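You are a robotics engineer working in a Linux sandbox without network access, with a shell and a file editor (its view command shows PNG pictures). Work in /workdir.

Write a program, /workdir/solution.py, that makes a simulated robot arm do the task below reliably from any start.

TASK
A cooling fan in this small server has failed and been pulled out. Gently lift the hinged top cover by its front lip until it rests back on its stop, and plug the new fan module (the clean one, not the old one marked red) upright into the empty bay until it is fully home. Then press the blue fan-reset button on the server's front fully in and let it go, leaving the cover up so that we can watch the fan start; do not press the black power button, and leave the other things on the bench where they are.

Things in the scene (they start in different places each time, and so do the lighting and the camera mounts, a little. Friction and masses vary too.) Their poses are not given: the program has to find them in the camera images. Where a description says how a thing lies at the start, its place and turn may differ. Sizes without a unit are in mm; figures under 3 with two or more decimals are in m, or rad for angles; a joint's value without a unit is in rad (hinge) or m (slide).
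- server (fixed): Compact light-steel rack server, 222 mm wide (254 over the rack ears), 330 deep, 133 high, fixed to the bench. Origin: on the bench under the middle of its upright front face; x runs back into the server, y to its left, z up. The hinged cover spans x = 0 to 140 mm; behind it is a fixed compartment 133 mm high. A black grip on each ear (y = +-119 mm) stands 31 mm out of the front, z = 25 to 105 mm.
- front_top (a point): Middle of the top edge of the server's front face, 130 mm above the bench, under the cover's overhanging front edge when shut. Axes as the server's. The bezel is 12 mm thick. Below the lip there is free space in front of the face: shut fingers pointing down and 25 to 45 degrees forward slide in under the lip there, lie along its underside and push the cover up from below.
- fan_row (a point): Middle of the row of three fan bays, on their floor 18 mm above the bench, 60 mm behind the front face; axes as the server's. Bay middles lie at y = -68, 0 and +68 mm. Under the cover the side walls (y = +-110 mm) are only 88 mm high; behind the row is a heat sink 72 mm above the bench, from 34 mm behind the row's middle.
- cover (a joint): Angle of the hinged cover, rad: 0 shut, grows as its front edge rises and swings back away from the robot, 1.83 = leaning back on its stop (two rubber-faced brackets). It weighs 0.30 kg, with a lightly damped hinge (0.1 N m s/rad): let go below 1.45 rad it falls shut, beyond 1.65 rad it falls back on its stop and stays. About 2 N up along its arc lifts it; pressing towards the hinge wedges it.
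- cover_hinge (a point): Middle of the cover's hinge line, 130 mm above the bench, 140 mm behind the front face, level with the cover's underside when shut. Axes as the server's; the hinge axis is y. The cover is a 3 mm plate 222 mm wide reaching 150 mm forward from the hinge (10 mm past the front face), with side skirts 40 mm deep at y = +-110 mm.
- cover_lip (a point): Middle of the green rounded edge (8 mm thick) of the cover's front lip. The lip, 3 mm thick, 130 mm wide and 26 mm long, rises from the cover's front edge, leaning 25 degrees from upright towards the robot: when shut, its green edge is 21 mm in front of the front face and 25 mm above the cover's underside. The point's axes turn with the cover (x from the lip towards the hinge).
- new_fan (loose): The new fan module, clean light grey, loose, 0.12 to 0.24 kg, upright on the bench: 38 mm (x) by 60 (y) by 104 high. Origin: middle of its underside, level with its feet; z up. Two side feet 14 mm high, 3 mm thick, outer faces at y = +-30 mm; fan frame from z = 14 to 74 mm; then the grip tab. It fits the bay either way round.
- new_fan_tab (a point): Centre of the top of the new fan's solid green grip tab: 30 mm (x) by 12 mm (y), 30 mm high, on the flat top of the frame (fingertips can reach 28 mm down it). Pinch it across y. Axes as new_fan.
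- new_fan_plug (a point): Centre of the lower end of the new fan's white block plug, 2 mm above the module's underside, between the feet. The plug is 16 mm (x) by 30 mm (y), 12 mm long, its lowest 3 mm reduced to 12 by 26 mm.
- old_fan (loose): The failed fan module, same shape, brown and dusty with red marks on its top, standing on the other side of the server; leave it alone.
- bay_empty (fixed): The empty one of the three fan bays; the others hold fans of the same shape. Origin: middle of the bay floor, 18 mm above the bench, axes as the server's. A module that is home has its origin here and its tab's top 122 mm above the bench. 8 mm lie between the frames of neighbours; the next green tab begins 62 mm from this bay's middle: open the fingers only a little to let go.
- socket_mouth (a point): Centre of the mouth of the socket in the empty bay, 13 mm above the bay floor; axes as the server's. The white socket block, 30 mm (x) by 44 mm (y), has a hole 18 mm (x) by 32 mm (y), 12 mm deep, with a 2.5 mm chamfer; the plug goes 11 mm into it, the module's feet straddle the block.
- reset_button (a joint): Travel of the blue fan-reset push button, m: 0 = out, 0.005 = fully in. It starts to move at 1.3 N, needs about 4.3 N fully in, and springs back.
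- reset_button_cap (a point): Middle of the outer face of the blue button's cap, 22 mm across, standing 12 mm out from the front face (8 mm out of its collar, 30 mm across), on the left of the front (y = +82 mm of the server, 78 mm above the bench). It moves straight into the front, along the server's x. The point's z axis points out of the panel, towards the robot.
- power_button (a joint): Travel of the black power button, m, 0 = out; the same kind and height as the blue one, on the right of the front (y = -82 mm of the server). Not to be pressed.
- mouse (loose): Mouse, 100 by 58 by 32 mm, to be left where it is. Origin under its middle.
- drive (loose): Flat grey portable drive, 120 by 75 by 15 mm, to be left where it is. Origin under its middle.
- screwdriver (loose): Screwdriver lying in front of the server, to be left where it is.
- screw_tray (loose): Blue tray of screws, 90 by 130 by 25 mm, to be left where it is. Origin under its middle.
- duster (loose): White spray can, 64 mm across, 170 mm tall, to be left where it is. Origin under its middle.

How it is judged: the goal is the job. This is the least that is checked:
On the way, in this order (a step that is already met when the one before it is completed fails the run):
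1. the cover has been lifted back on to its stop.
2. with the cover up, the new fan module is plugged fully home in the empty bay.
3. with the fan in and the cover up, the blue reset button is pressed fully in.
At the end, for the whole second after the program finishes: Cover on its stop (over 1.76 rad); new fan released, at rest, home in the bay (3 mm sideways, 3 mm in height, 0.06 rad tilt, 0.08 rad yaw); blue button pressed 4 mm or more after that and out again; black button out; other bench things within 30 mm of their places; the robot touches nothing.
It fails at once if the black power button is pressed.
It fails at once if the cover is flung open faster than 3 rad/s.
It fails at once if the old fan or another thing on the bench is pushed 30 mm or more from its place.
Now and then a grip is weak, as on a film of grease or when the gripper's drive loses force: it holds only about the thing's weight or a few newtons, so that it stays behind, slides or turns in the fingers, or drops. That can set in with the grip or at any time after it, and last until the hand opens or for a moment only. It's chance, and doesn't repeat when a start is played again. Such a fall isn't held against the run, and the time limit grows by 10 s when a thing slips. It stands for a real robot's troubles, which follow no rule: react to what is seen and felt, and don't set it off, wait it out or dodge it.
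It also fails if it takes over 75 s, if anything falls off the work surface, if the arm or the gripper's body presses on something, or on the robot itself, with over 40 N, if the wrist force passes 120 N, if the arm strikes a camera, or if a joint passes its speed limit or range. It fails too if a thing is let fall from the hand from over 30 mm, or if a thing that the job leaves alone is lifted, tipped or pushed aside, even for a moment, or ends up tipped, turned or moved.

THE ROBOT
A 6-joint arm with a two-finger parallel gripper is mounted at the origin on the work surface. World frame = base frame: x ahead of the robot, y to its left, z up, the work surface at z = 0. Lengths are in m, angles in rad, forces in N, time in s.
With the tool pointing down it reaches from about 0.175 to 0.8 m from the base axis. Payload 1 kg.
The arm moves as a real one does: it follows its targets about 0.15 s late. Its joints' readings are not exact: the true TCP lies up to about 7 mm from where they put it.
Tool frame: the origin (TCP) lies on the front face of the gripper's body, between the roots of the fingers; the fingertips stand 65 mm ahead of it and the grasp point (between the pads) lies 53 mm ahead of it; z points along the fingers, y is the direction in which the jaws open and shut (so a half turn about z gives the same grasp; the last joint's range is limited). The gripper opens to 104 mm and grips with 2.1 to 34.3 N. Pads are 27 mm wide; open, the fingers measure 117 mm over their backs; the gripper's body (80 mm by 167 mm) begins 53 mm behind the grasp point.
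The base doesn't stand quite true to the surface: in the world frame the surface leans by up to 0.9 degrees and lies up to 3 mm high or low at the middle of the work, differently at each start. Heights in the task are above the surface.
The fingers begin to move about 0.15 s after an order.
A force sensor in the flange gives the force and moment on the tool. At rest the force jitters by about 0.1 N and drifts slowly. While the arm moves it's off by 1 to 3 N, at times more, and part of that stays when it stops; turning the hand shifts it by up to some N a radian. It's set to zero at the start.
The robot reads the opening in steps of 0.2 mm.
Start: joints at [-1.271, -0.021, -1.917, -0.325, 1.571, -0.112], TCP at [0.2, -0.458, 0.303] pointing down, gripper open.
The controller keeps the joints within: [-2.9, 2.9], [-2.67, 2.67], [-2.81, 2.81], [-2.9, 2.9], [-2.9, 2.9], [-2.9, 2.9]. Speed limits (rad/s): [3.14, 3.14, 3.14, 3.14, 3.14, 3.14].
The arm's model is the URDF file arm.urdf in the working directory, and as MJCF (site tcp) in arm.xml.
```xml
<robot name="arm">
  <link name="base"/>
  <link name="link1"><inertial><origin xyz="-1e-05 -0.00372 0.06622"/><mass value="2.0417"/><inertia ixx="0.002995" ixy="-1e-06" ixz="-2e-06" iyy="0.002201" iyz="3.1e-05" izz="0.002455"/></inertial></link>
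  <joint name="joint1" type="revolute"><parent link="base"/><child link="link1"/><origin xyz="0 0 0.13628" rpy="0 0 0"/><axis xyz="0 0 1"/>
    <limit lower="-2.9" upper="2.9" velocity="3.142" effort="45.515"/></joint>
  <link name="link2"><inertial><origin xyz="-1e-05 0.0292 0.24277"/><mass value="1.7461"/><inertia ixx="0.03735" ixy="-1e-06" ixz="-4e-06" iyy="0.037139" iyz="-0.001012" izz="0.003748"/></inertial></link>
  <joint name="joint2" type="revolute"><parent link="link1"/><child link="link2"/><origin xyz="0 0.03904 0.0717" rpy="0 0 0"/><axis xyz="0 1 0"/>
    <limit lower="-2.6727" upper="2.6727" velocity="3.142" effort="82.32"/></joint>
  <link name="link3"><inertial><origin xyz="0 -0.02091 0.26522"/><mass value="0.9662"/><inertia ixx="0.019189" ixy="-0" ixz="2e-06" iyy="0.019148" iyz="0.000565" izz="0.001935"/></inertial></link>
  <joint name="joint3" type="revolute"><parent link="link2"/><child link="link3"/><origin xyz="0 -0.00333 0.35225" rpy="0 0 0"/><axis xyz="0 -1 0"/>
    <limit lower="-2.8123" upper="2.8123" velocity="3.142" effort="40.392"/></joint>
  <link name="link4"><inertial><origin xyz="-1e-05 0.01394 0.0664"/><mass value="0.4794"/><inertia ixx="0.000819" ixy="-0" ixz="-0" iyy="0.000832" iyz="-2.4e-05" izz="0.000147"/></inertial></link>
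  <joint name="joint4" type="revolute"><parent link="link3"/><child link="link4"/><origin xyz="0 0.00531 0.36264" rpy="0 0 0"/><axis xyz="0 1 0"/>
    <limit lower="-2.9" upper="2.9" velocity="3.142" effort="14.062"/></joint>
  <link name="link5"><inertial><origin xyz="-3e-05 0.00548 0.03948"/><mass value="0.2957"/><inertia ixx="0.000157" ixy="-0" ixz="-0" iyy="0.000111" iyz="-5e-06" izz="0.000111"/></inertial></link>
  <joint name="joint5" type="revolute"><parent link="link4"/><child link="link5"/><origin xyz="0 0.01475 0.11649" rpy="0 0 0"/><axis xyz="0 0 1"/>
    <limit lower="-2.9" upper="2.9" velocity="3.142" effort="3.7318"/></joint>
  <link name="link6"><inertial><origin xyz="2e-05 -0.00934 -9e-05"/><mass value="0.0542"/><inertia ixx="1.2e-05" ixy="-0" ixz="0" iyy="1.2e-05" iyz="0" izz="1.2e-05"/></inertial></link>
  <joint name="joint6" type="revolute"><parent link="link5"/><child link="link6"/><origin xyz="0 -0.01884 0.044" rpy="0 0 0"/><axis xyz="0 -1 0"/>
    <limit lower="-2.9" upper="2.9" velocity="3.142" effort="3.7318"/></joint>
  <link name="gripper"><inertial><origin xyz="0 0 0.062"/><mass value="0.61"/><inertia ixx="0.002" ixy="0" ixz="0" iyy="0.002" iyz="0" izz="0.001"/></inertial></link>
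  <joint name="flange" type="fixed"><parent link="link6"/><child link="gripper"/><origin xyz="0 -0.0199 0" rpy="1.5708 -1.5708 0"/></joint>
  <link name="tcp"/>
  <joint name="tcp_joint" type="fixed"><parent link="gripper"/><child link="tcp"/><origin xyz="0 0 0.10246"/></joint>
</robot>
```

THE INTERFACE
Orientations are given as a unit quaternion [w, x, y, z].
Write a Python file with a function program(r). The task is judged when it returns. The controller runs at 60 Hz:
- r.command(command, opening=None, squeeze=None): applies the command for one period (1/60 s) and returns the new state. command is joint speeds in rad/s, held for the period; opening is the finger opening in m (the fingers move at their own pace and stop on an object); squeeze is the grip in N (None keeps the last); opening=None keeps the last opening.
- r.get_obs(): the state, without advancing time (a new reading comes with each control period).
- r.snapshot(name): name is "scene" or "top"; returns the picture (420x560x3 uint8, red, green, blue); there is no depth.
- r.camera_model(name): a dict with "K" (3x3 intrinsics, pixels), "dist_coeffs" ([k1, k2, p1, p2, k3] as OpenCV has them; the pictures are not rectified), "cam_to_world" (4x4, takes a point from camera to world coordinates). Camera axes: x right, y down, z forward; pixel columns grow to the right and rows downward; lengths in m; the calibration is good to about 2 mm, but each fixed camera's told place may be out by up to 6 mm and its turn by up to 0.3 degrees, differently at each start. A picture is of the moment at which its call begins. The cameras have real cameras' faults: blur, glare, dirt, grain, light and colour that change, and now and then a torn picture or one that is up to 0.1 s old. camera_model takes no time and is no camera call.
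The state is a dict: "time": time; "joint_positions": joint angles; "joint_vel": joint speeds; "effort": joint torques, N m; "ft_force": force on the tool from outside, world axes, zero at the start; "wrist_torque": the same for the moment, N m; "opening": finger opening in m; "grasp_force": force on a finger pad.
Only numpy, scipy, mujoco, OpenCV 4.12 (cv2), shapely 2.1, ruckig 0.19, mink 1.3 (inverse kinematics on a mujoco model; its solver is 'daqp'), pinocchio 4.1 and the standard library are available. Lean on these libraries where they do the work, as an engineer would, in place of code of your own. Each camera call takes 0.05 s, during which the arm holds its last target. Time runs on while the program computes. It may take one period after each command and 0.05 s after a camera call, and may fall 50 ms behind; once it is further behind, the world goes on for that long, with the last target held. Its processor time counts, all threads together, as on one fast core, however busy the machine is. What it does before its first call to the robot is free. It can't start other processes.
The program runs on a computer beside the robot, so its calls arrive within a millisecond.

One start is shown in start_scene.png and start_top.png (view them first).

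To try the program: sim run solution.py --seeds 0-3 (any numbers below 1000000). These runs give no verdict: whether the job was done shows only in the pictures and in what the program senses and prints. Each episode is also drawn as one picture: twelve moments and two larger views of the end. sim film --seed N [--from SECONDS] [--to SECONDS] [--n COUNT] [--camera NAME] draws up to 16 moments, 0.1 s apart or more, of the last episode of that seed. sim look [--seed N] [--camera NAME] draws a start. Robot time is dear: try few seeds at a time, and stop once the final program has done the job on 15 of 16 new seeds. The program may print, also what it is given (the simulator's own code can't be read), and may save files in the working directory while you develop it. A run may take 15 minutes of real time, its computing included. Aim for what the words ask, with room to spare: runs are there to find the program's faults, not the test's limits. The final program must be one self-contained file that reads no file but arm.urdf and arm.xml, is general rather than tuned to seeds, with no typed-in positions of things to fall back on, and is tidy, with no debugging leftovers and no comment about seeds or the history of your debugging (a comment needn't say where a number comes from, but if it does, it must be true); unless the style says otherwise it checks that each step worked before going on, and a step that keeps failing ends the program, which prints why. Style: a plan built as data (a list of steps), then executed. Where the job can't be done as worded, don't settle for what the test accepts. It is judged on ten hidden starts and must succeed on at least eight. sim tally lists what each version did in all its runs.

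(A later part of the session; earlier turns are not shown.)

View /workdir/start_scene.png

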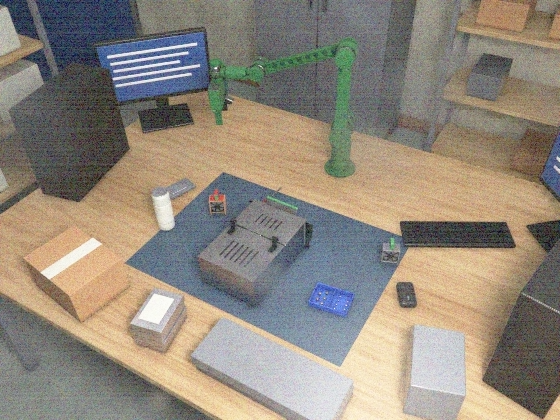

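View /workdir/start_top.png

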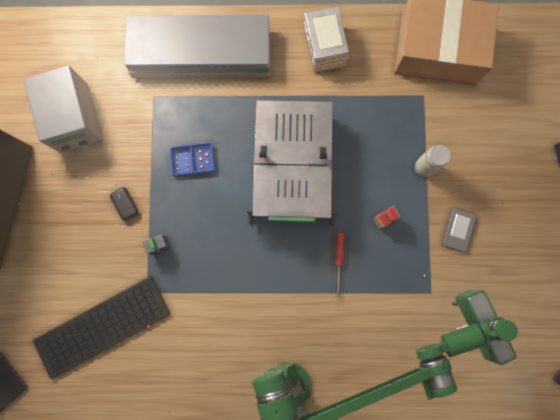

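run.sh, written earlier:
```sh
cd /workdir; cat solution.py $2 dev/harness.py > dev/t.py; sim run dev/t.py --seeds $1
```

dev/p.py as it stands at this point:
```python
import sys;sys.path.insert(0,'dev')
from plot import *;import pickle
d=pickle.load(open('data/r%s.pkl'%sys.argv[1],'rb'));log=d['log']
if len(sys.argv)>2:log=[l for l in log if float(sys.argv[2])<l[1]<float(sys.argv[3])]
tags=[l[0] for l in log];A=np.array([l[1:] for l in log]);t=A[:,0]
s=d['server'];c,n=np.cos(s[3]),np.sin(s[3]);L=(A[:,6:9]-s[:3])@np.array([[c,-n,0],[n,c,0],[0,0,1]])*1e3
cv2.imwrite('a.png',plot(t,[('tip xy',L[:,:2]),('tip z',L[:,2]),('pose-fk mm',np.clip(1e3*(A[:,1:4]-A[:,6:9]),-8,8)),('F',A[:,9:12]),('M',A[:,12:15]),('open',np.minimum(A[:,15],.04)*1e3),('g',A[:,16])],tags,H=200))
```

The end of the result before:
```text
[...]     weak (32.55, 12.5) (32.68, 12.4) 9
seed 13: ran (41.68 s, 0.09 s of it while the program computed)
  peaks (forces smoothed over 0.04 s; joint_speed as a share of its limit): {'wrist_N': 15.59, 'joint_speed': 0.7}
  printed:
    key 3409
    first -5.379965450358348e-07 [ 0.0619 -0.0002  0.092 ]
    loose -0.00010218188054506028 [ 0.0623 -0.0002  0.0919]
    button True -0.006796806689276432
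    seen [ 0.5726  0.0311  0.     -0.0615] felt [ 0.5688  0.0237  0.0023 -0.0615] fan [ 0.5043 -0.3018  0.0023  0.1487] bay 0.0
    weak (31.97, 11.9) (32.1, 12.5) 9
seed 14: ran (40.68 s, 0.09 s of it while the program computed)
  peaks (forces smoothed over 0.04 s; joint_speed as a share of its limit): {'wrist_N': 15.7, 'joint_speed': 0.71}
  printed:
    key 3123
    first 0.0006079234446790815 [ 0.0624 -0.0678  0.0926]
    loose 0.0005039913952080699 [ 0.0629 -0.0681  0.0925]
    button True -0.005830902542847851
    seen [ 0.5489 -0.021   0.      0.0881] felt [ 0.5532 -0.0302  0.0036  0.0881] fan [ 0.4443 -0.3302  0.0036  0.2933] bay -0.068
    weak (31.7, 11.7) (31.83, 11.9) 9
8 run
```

```bash
cd /workdir; python dev/p.py 3028 24.5 28; cp a.png b.png;python dev/p.py 3469 24 34;  python - <<'E'
import cv2,numpy as np
cv2.imwrite('a.png',np.vstack([cv2.resize(cv2.imread(f)[200:],None,fx=.9,fy=.7,interpolation=cv2.INTER_AREA) for f in('b.png','a.png')]))
E
sim film --seed 5 --from 25.6 --to 27.2 --n 12
```

View /workdir/a.png

```text
picture: /workdir/pics/part_0_5.png
```

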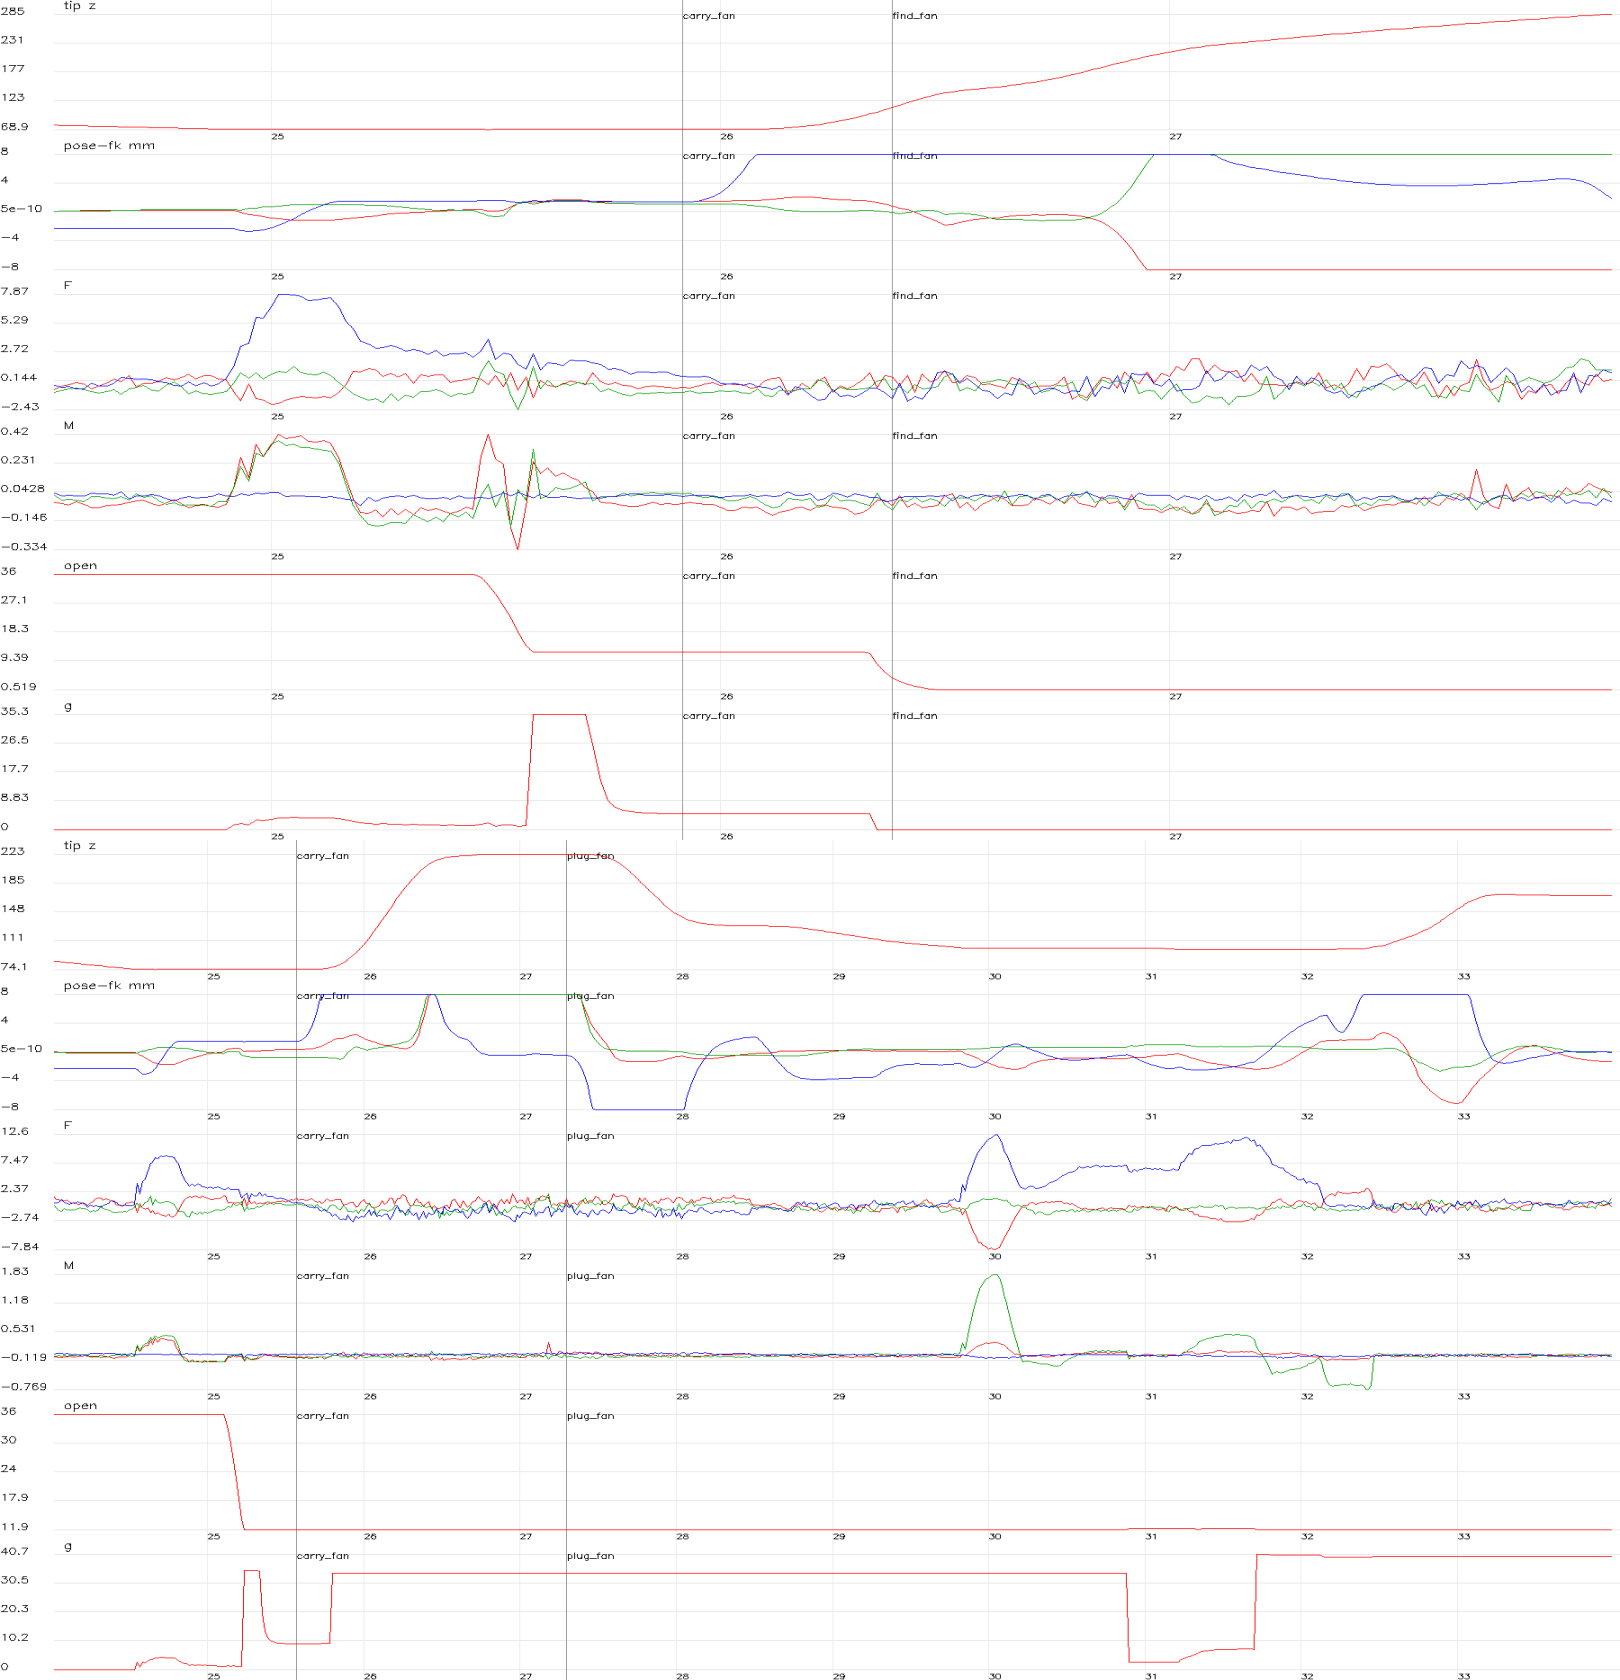

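```bash
cd /workdir; cat > dev/inj_drop.py <<'E'

_WHEN={'2778':.6,'3328':.9,'3192':1.15,'3459':1.3,'2898':1.5,'2960':2.2,'3409':1.05,'3123':2.0}
_S={}
_tick0=Arm.tick
def _drop(self,pose,trim=True):
    if _TAG[0]=='carry_fan' and 't' not in _S:
        _S['t']=self.state['time']+_WHEN.get('%04d'%(self.robot.camera_model('top')['cam_to_world'][0][3]*1e4),1.0)
    keep=self.opening
    if 't' in _S and 0<self.state['time']-_S['t']<.2: self.opening=.016
    _tick0(self,pose,trim);self.opening=keep
Arm.tick=_drop
E
cat > dev/inj_stop.py <<'E'
_ff=Job.find_fan
def find_fan(job):
    if 't' in _S:
        job.look();View(job.robot,'scene');raise SystemError
    _ff(job);View(job.robot,'scene')
PLAN=[s._replace(action=find_fan) if s.action is _ff else s for s in PLAN]
E
sed -i 's/^OFF=.*/OFF=[0,0]/' solution.py; bash dev/run.sh 7-14 "dev/inj_drop.py dev/inj_stop.py" | grep 'key\|could\|ran\|stopped\|first'
cat > dev/v3.py <<'E'
import pickle,cv2,numpy as np
z=lambda a,s:cv2.resize(a.astype('f4'),None,fx=s,fy=s,interpolation=cv2.INTER_CUBIC)[...,::-1].clip(0,255).astype('u1')
T=[];S=[]
for k in '2778 3328 3192 3459 2898 2960 3409 3123'.split():
    V=pickle.load(open('data/r%s.pkl'%k,'rb'))['views']
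    T.append(z([v for v in V if v[1]=='top'][-1][3][130:280,130:430],3));S.append(z([v for v in V if v[1]=='scene'][-1][3][150:300,140:440],3))
cv2.imwrite('a.png',np.vstack([np.hstack(T[i:i+2]) for i in range(0,8,2)]));cv2.imwrite('b.png',np.vstack([np.hstack(S[i:i+2]) for i in range(0,8,2)]))
E
python dev/v3.py; mkdir -p data/drop1; cp data/r*.pkl data/drop1
```

View /workdir/a.png

View /workdir/b.png

```text
seed 7: ran (29.86 s, 0.06 s of it while the program computed)
    key 2778
     26.7 s  could not carry the fan: the fan slipped out of the fingers
seed 8: ran (30.33 s, 0.23 s of it while the program computed)
    key 3328
     27.1 s  could not carry the fan: the fan slipped out of the fingers
seed 9: ran (29.68 s, 0.05 s of it while the program computed)
    key 3192
     26.6 s  could not carry the fan: the fan slipped out of the fingers
seed 10: ran (28.67 s)
    key 3459
     27.4 s  could not plug the fan in: the fan slipped out of the fingers
    Giving up: could not plug the fan in in 1 tries.
seed 11: ran (29.58 s)
    key 2898
     28.3 s  could not plug the fan in: the fan slipped out of the fingers
    Giving up: could not plug the fan in in 1 tries.
seed 12: ran (29.95 s, 0.13 s of it while the program computed)
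    key 2960
     26.3 s  could not carry the fan: the fan slipped out of the fingers
seed 13: ran (30.2 s, 0.05 s of it while the program computed)
    key 3409
     26.9 s  could not carry the fan: the fan slipped out of the fingers
seed 14: ran (29.03 s)
    key 3123
     27.7 s  could not plug the fan in: the fan slipped out of the fingers
    Giving up: could not plug the fan in in 1 tries.
```

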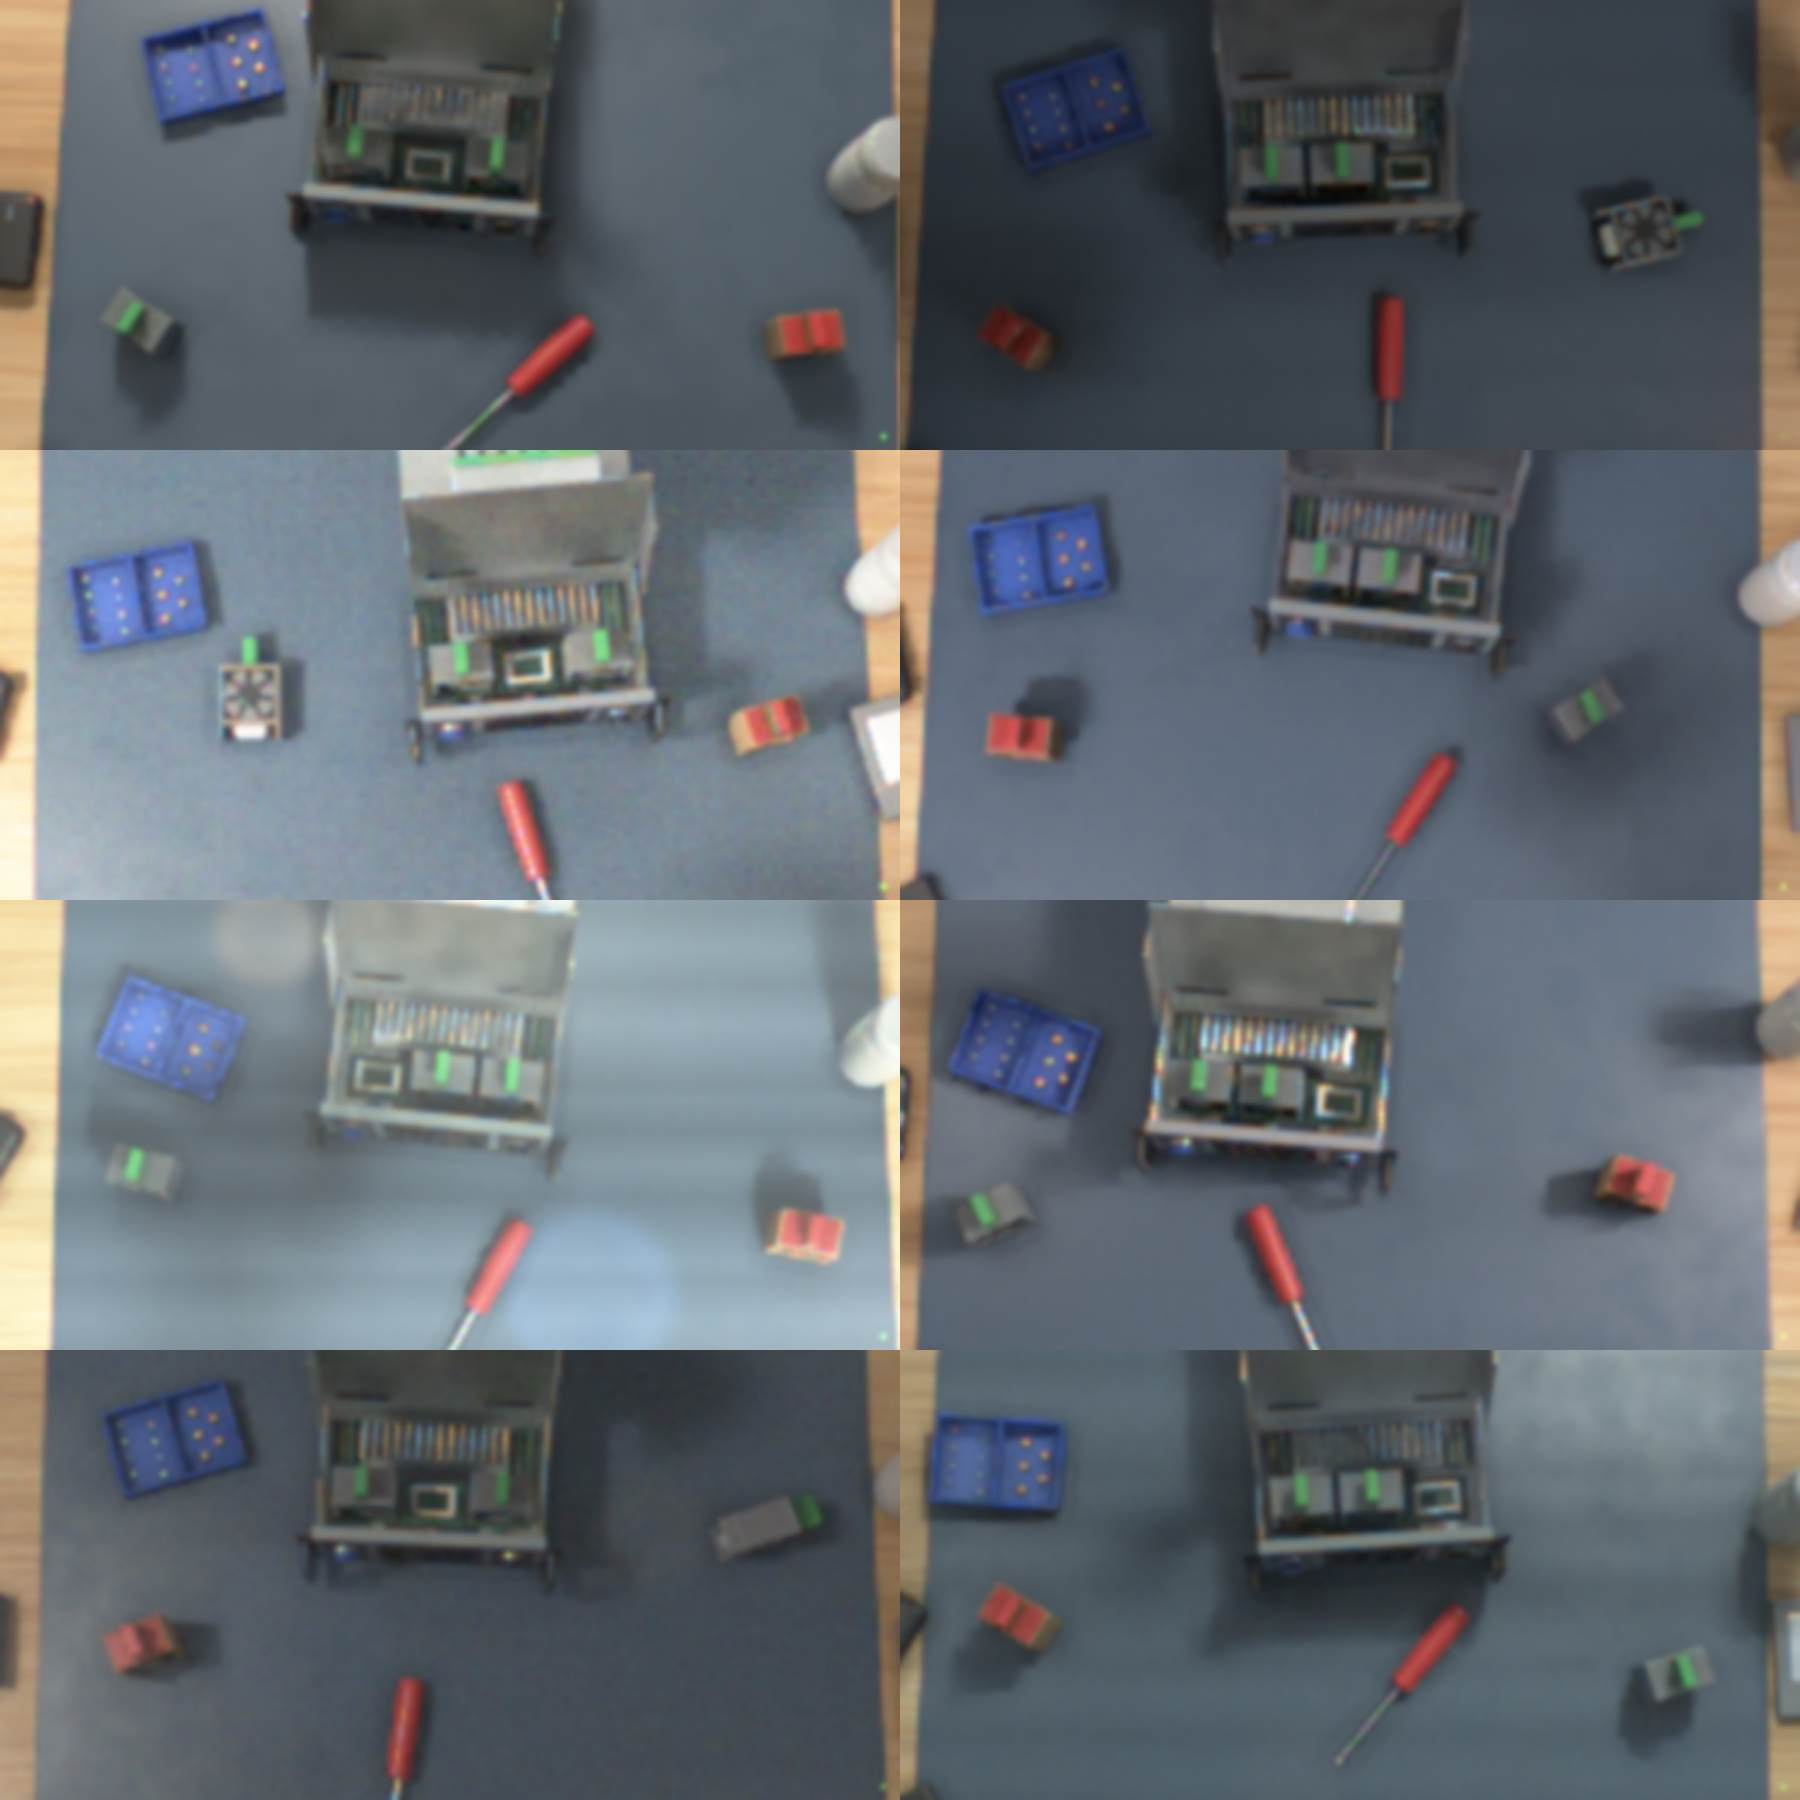

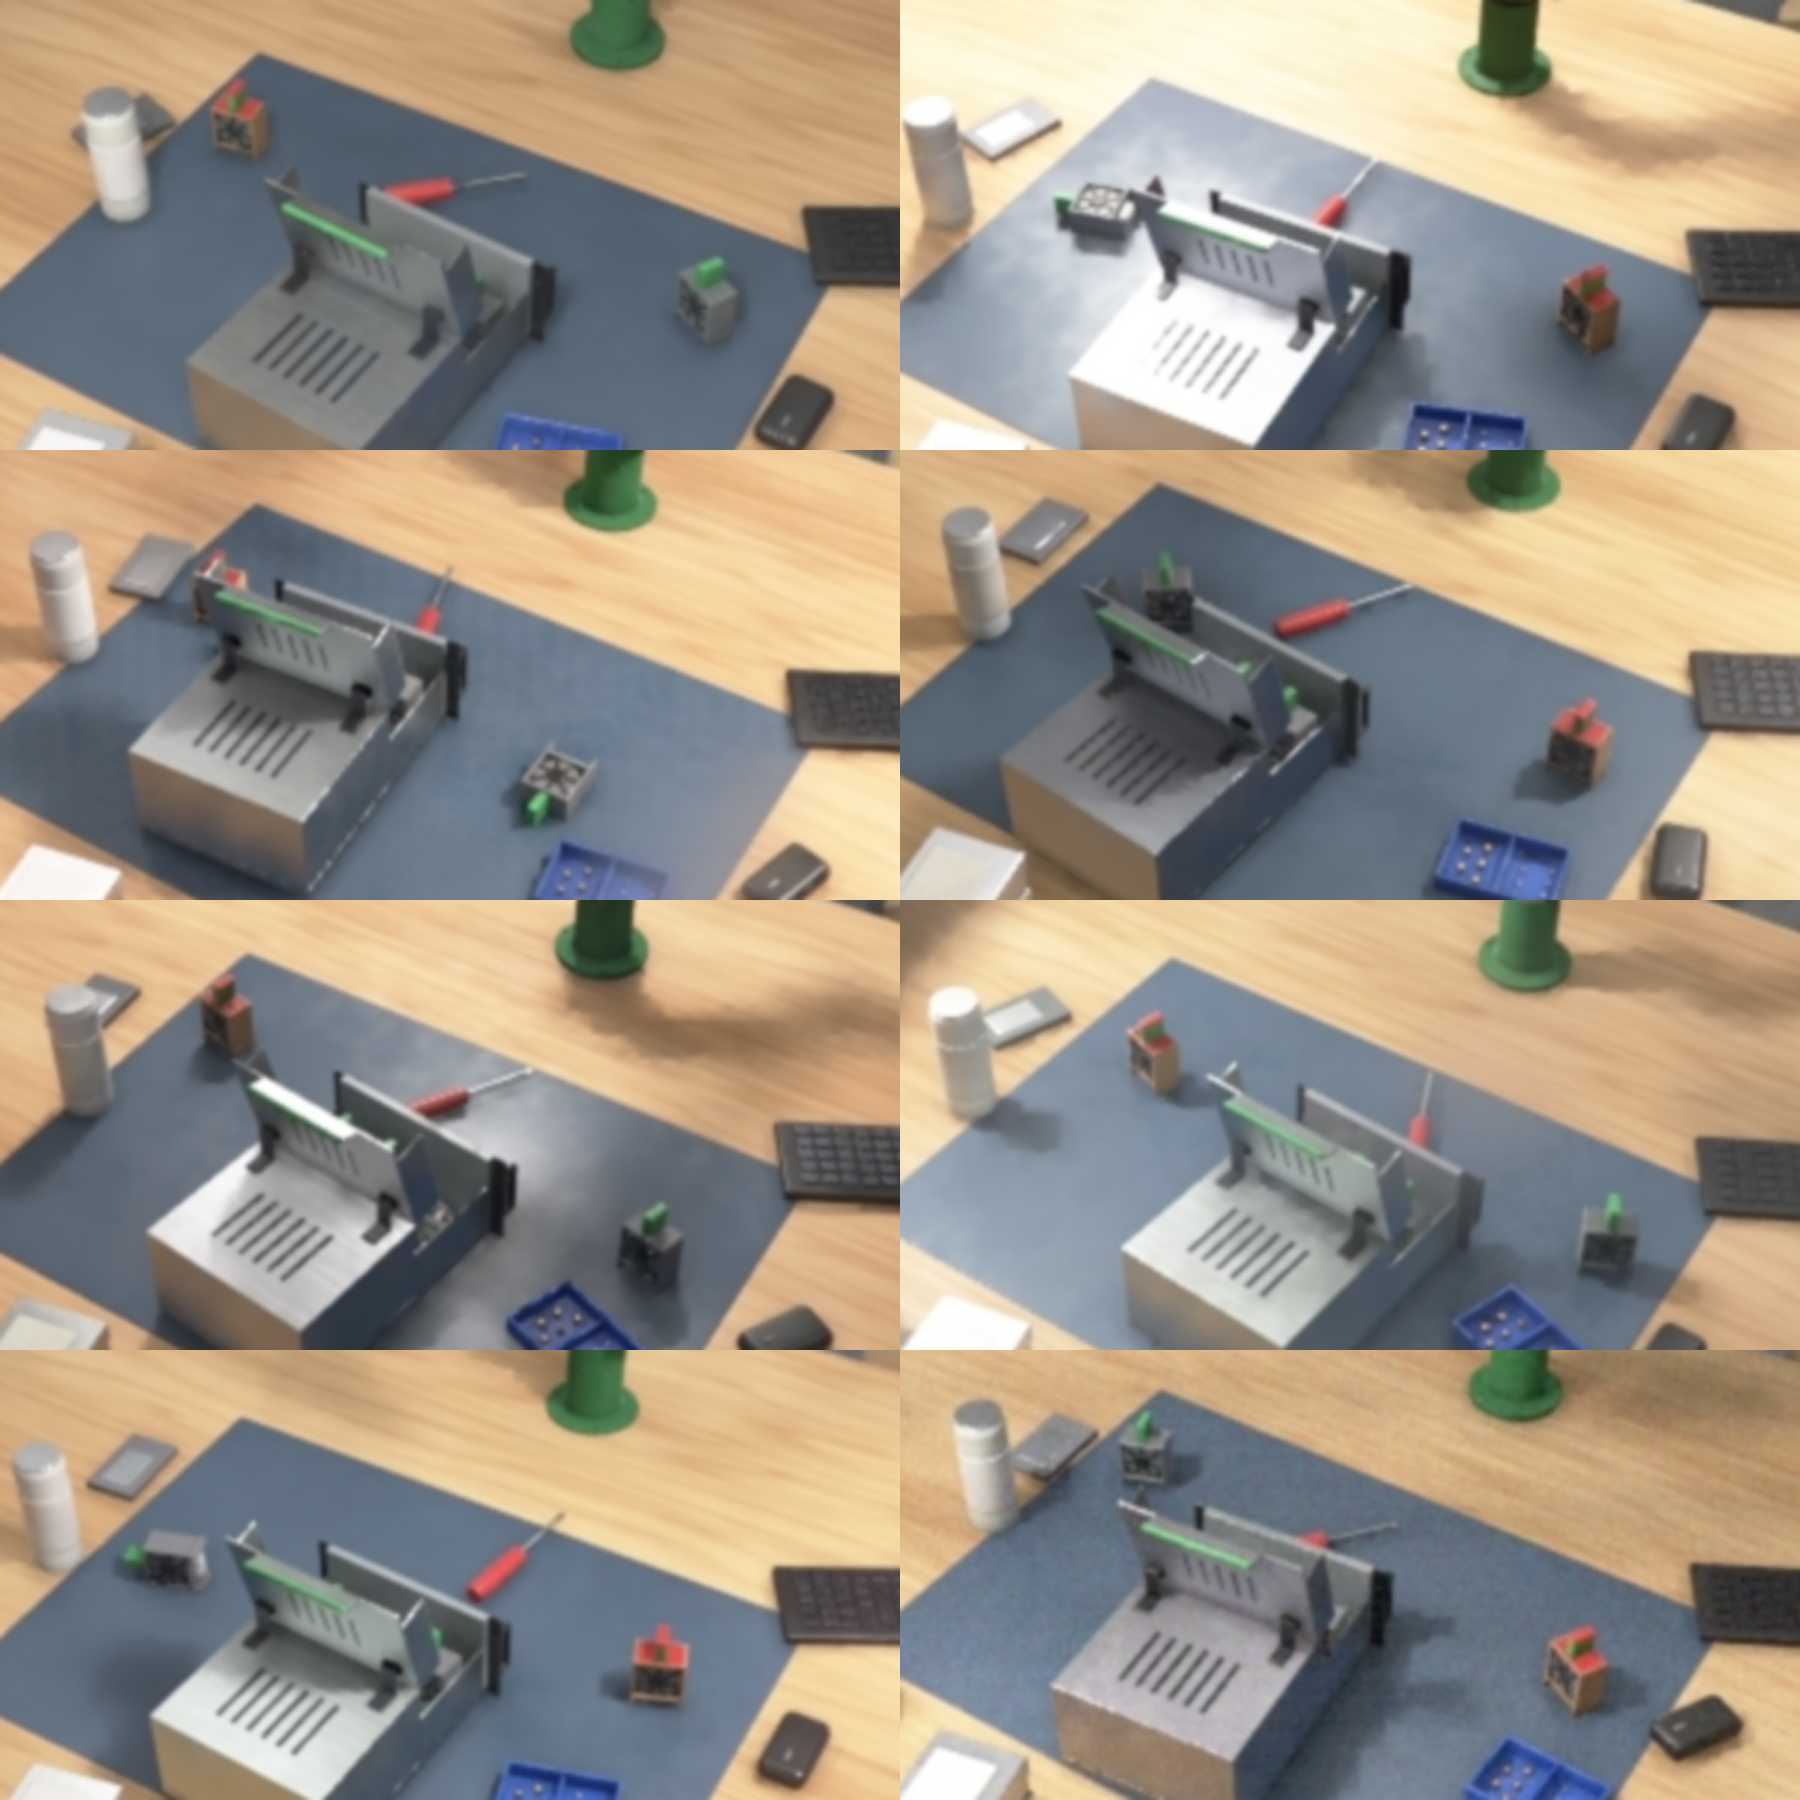

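```bash
cd /workdir; ls -t pics | head -9; python - <<'E'
import cv2,numpy as np,glob,os,pickle
o=[]
for s in(10,11,14):
    f=max(glob.glob('pics/film_*_%d.png'%s),key=os.path.getmtime);im=cv2.imread(f)[675:]
    o.append(np.vstack([cv2.resize(im[120:300,210:410],None,fx=3,fy=3,interpolation=cv2.INTER_CUBIC),cv2.resize(im[130:310,790:990],None,fx=3,fy=3,interpolation=cv2.INTER_CUBIC)]))
cv2.imwrite('a.png',np.hstack(o))
L=pickle.load(open('data/r2960.pkl','rb'))['log'];print([(round(l[1],2),round(l[9],3),round(l[17],1)) for l in L if 25<l[1]<26.4][::3])
E
```

View /workdir/a.png

```text
film_38_14.png
film_38_13.png
film_38_12.png
film_38_11.png
film_38_10.png
film_38_9.png
film_38_8.png
film_38_7.png
part_0_5.png
[(25.02, np.float64(0.075), 3.9), (25.07, np.float64(0.075), 3.5), (25.12, np.float64(0.075), 2.5), (25.17, np.float64(0.075), 2.0), (25.22, np.float64(0.075), 1.8), (25.27, np.float64(0.075), 1.6), (25.32, np.float64(0.075), 1.4), (25.37, np.float64(0.075), 1.0), (25.42, np.float64(0.075), 1.0), (25.47, np.float64(0.076), 1.1), (25.52, np.float64(0.075), 34.7), (25.57, np.float64(0.075), 34.6), (25.62, np.float64(0.075), 26.2), (25.67, np.float64(0.075), 11.1), (25.72, np.float64(0.075), 9.9), (25.77, np.float64(0.075), 9.7), (25.82, np.float64(0.075), 9.7), (25.87, np.float64(0.075), 9.7), (25.92, np.float64(0.075), 9.6), (25.97, np.float64(0.076), 9.6), (26.02, np.float64(0.076), 9.7), (26.07, np.float64(0.079), 9.7), (26.12, np.float64(0.084), 9.7), (26.17, np.float64(0.091), 9.7), (26.22, np.float64(0.1), 9.7), (26.27, np.float64(0.112), 0.0), (26.32, np.float64(0.125), 0.0), (26.37, np.float64(0.139), 0.0)]
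```

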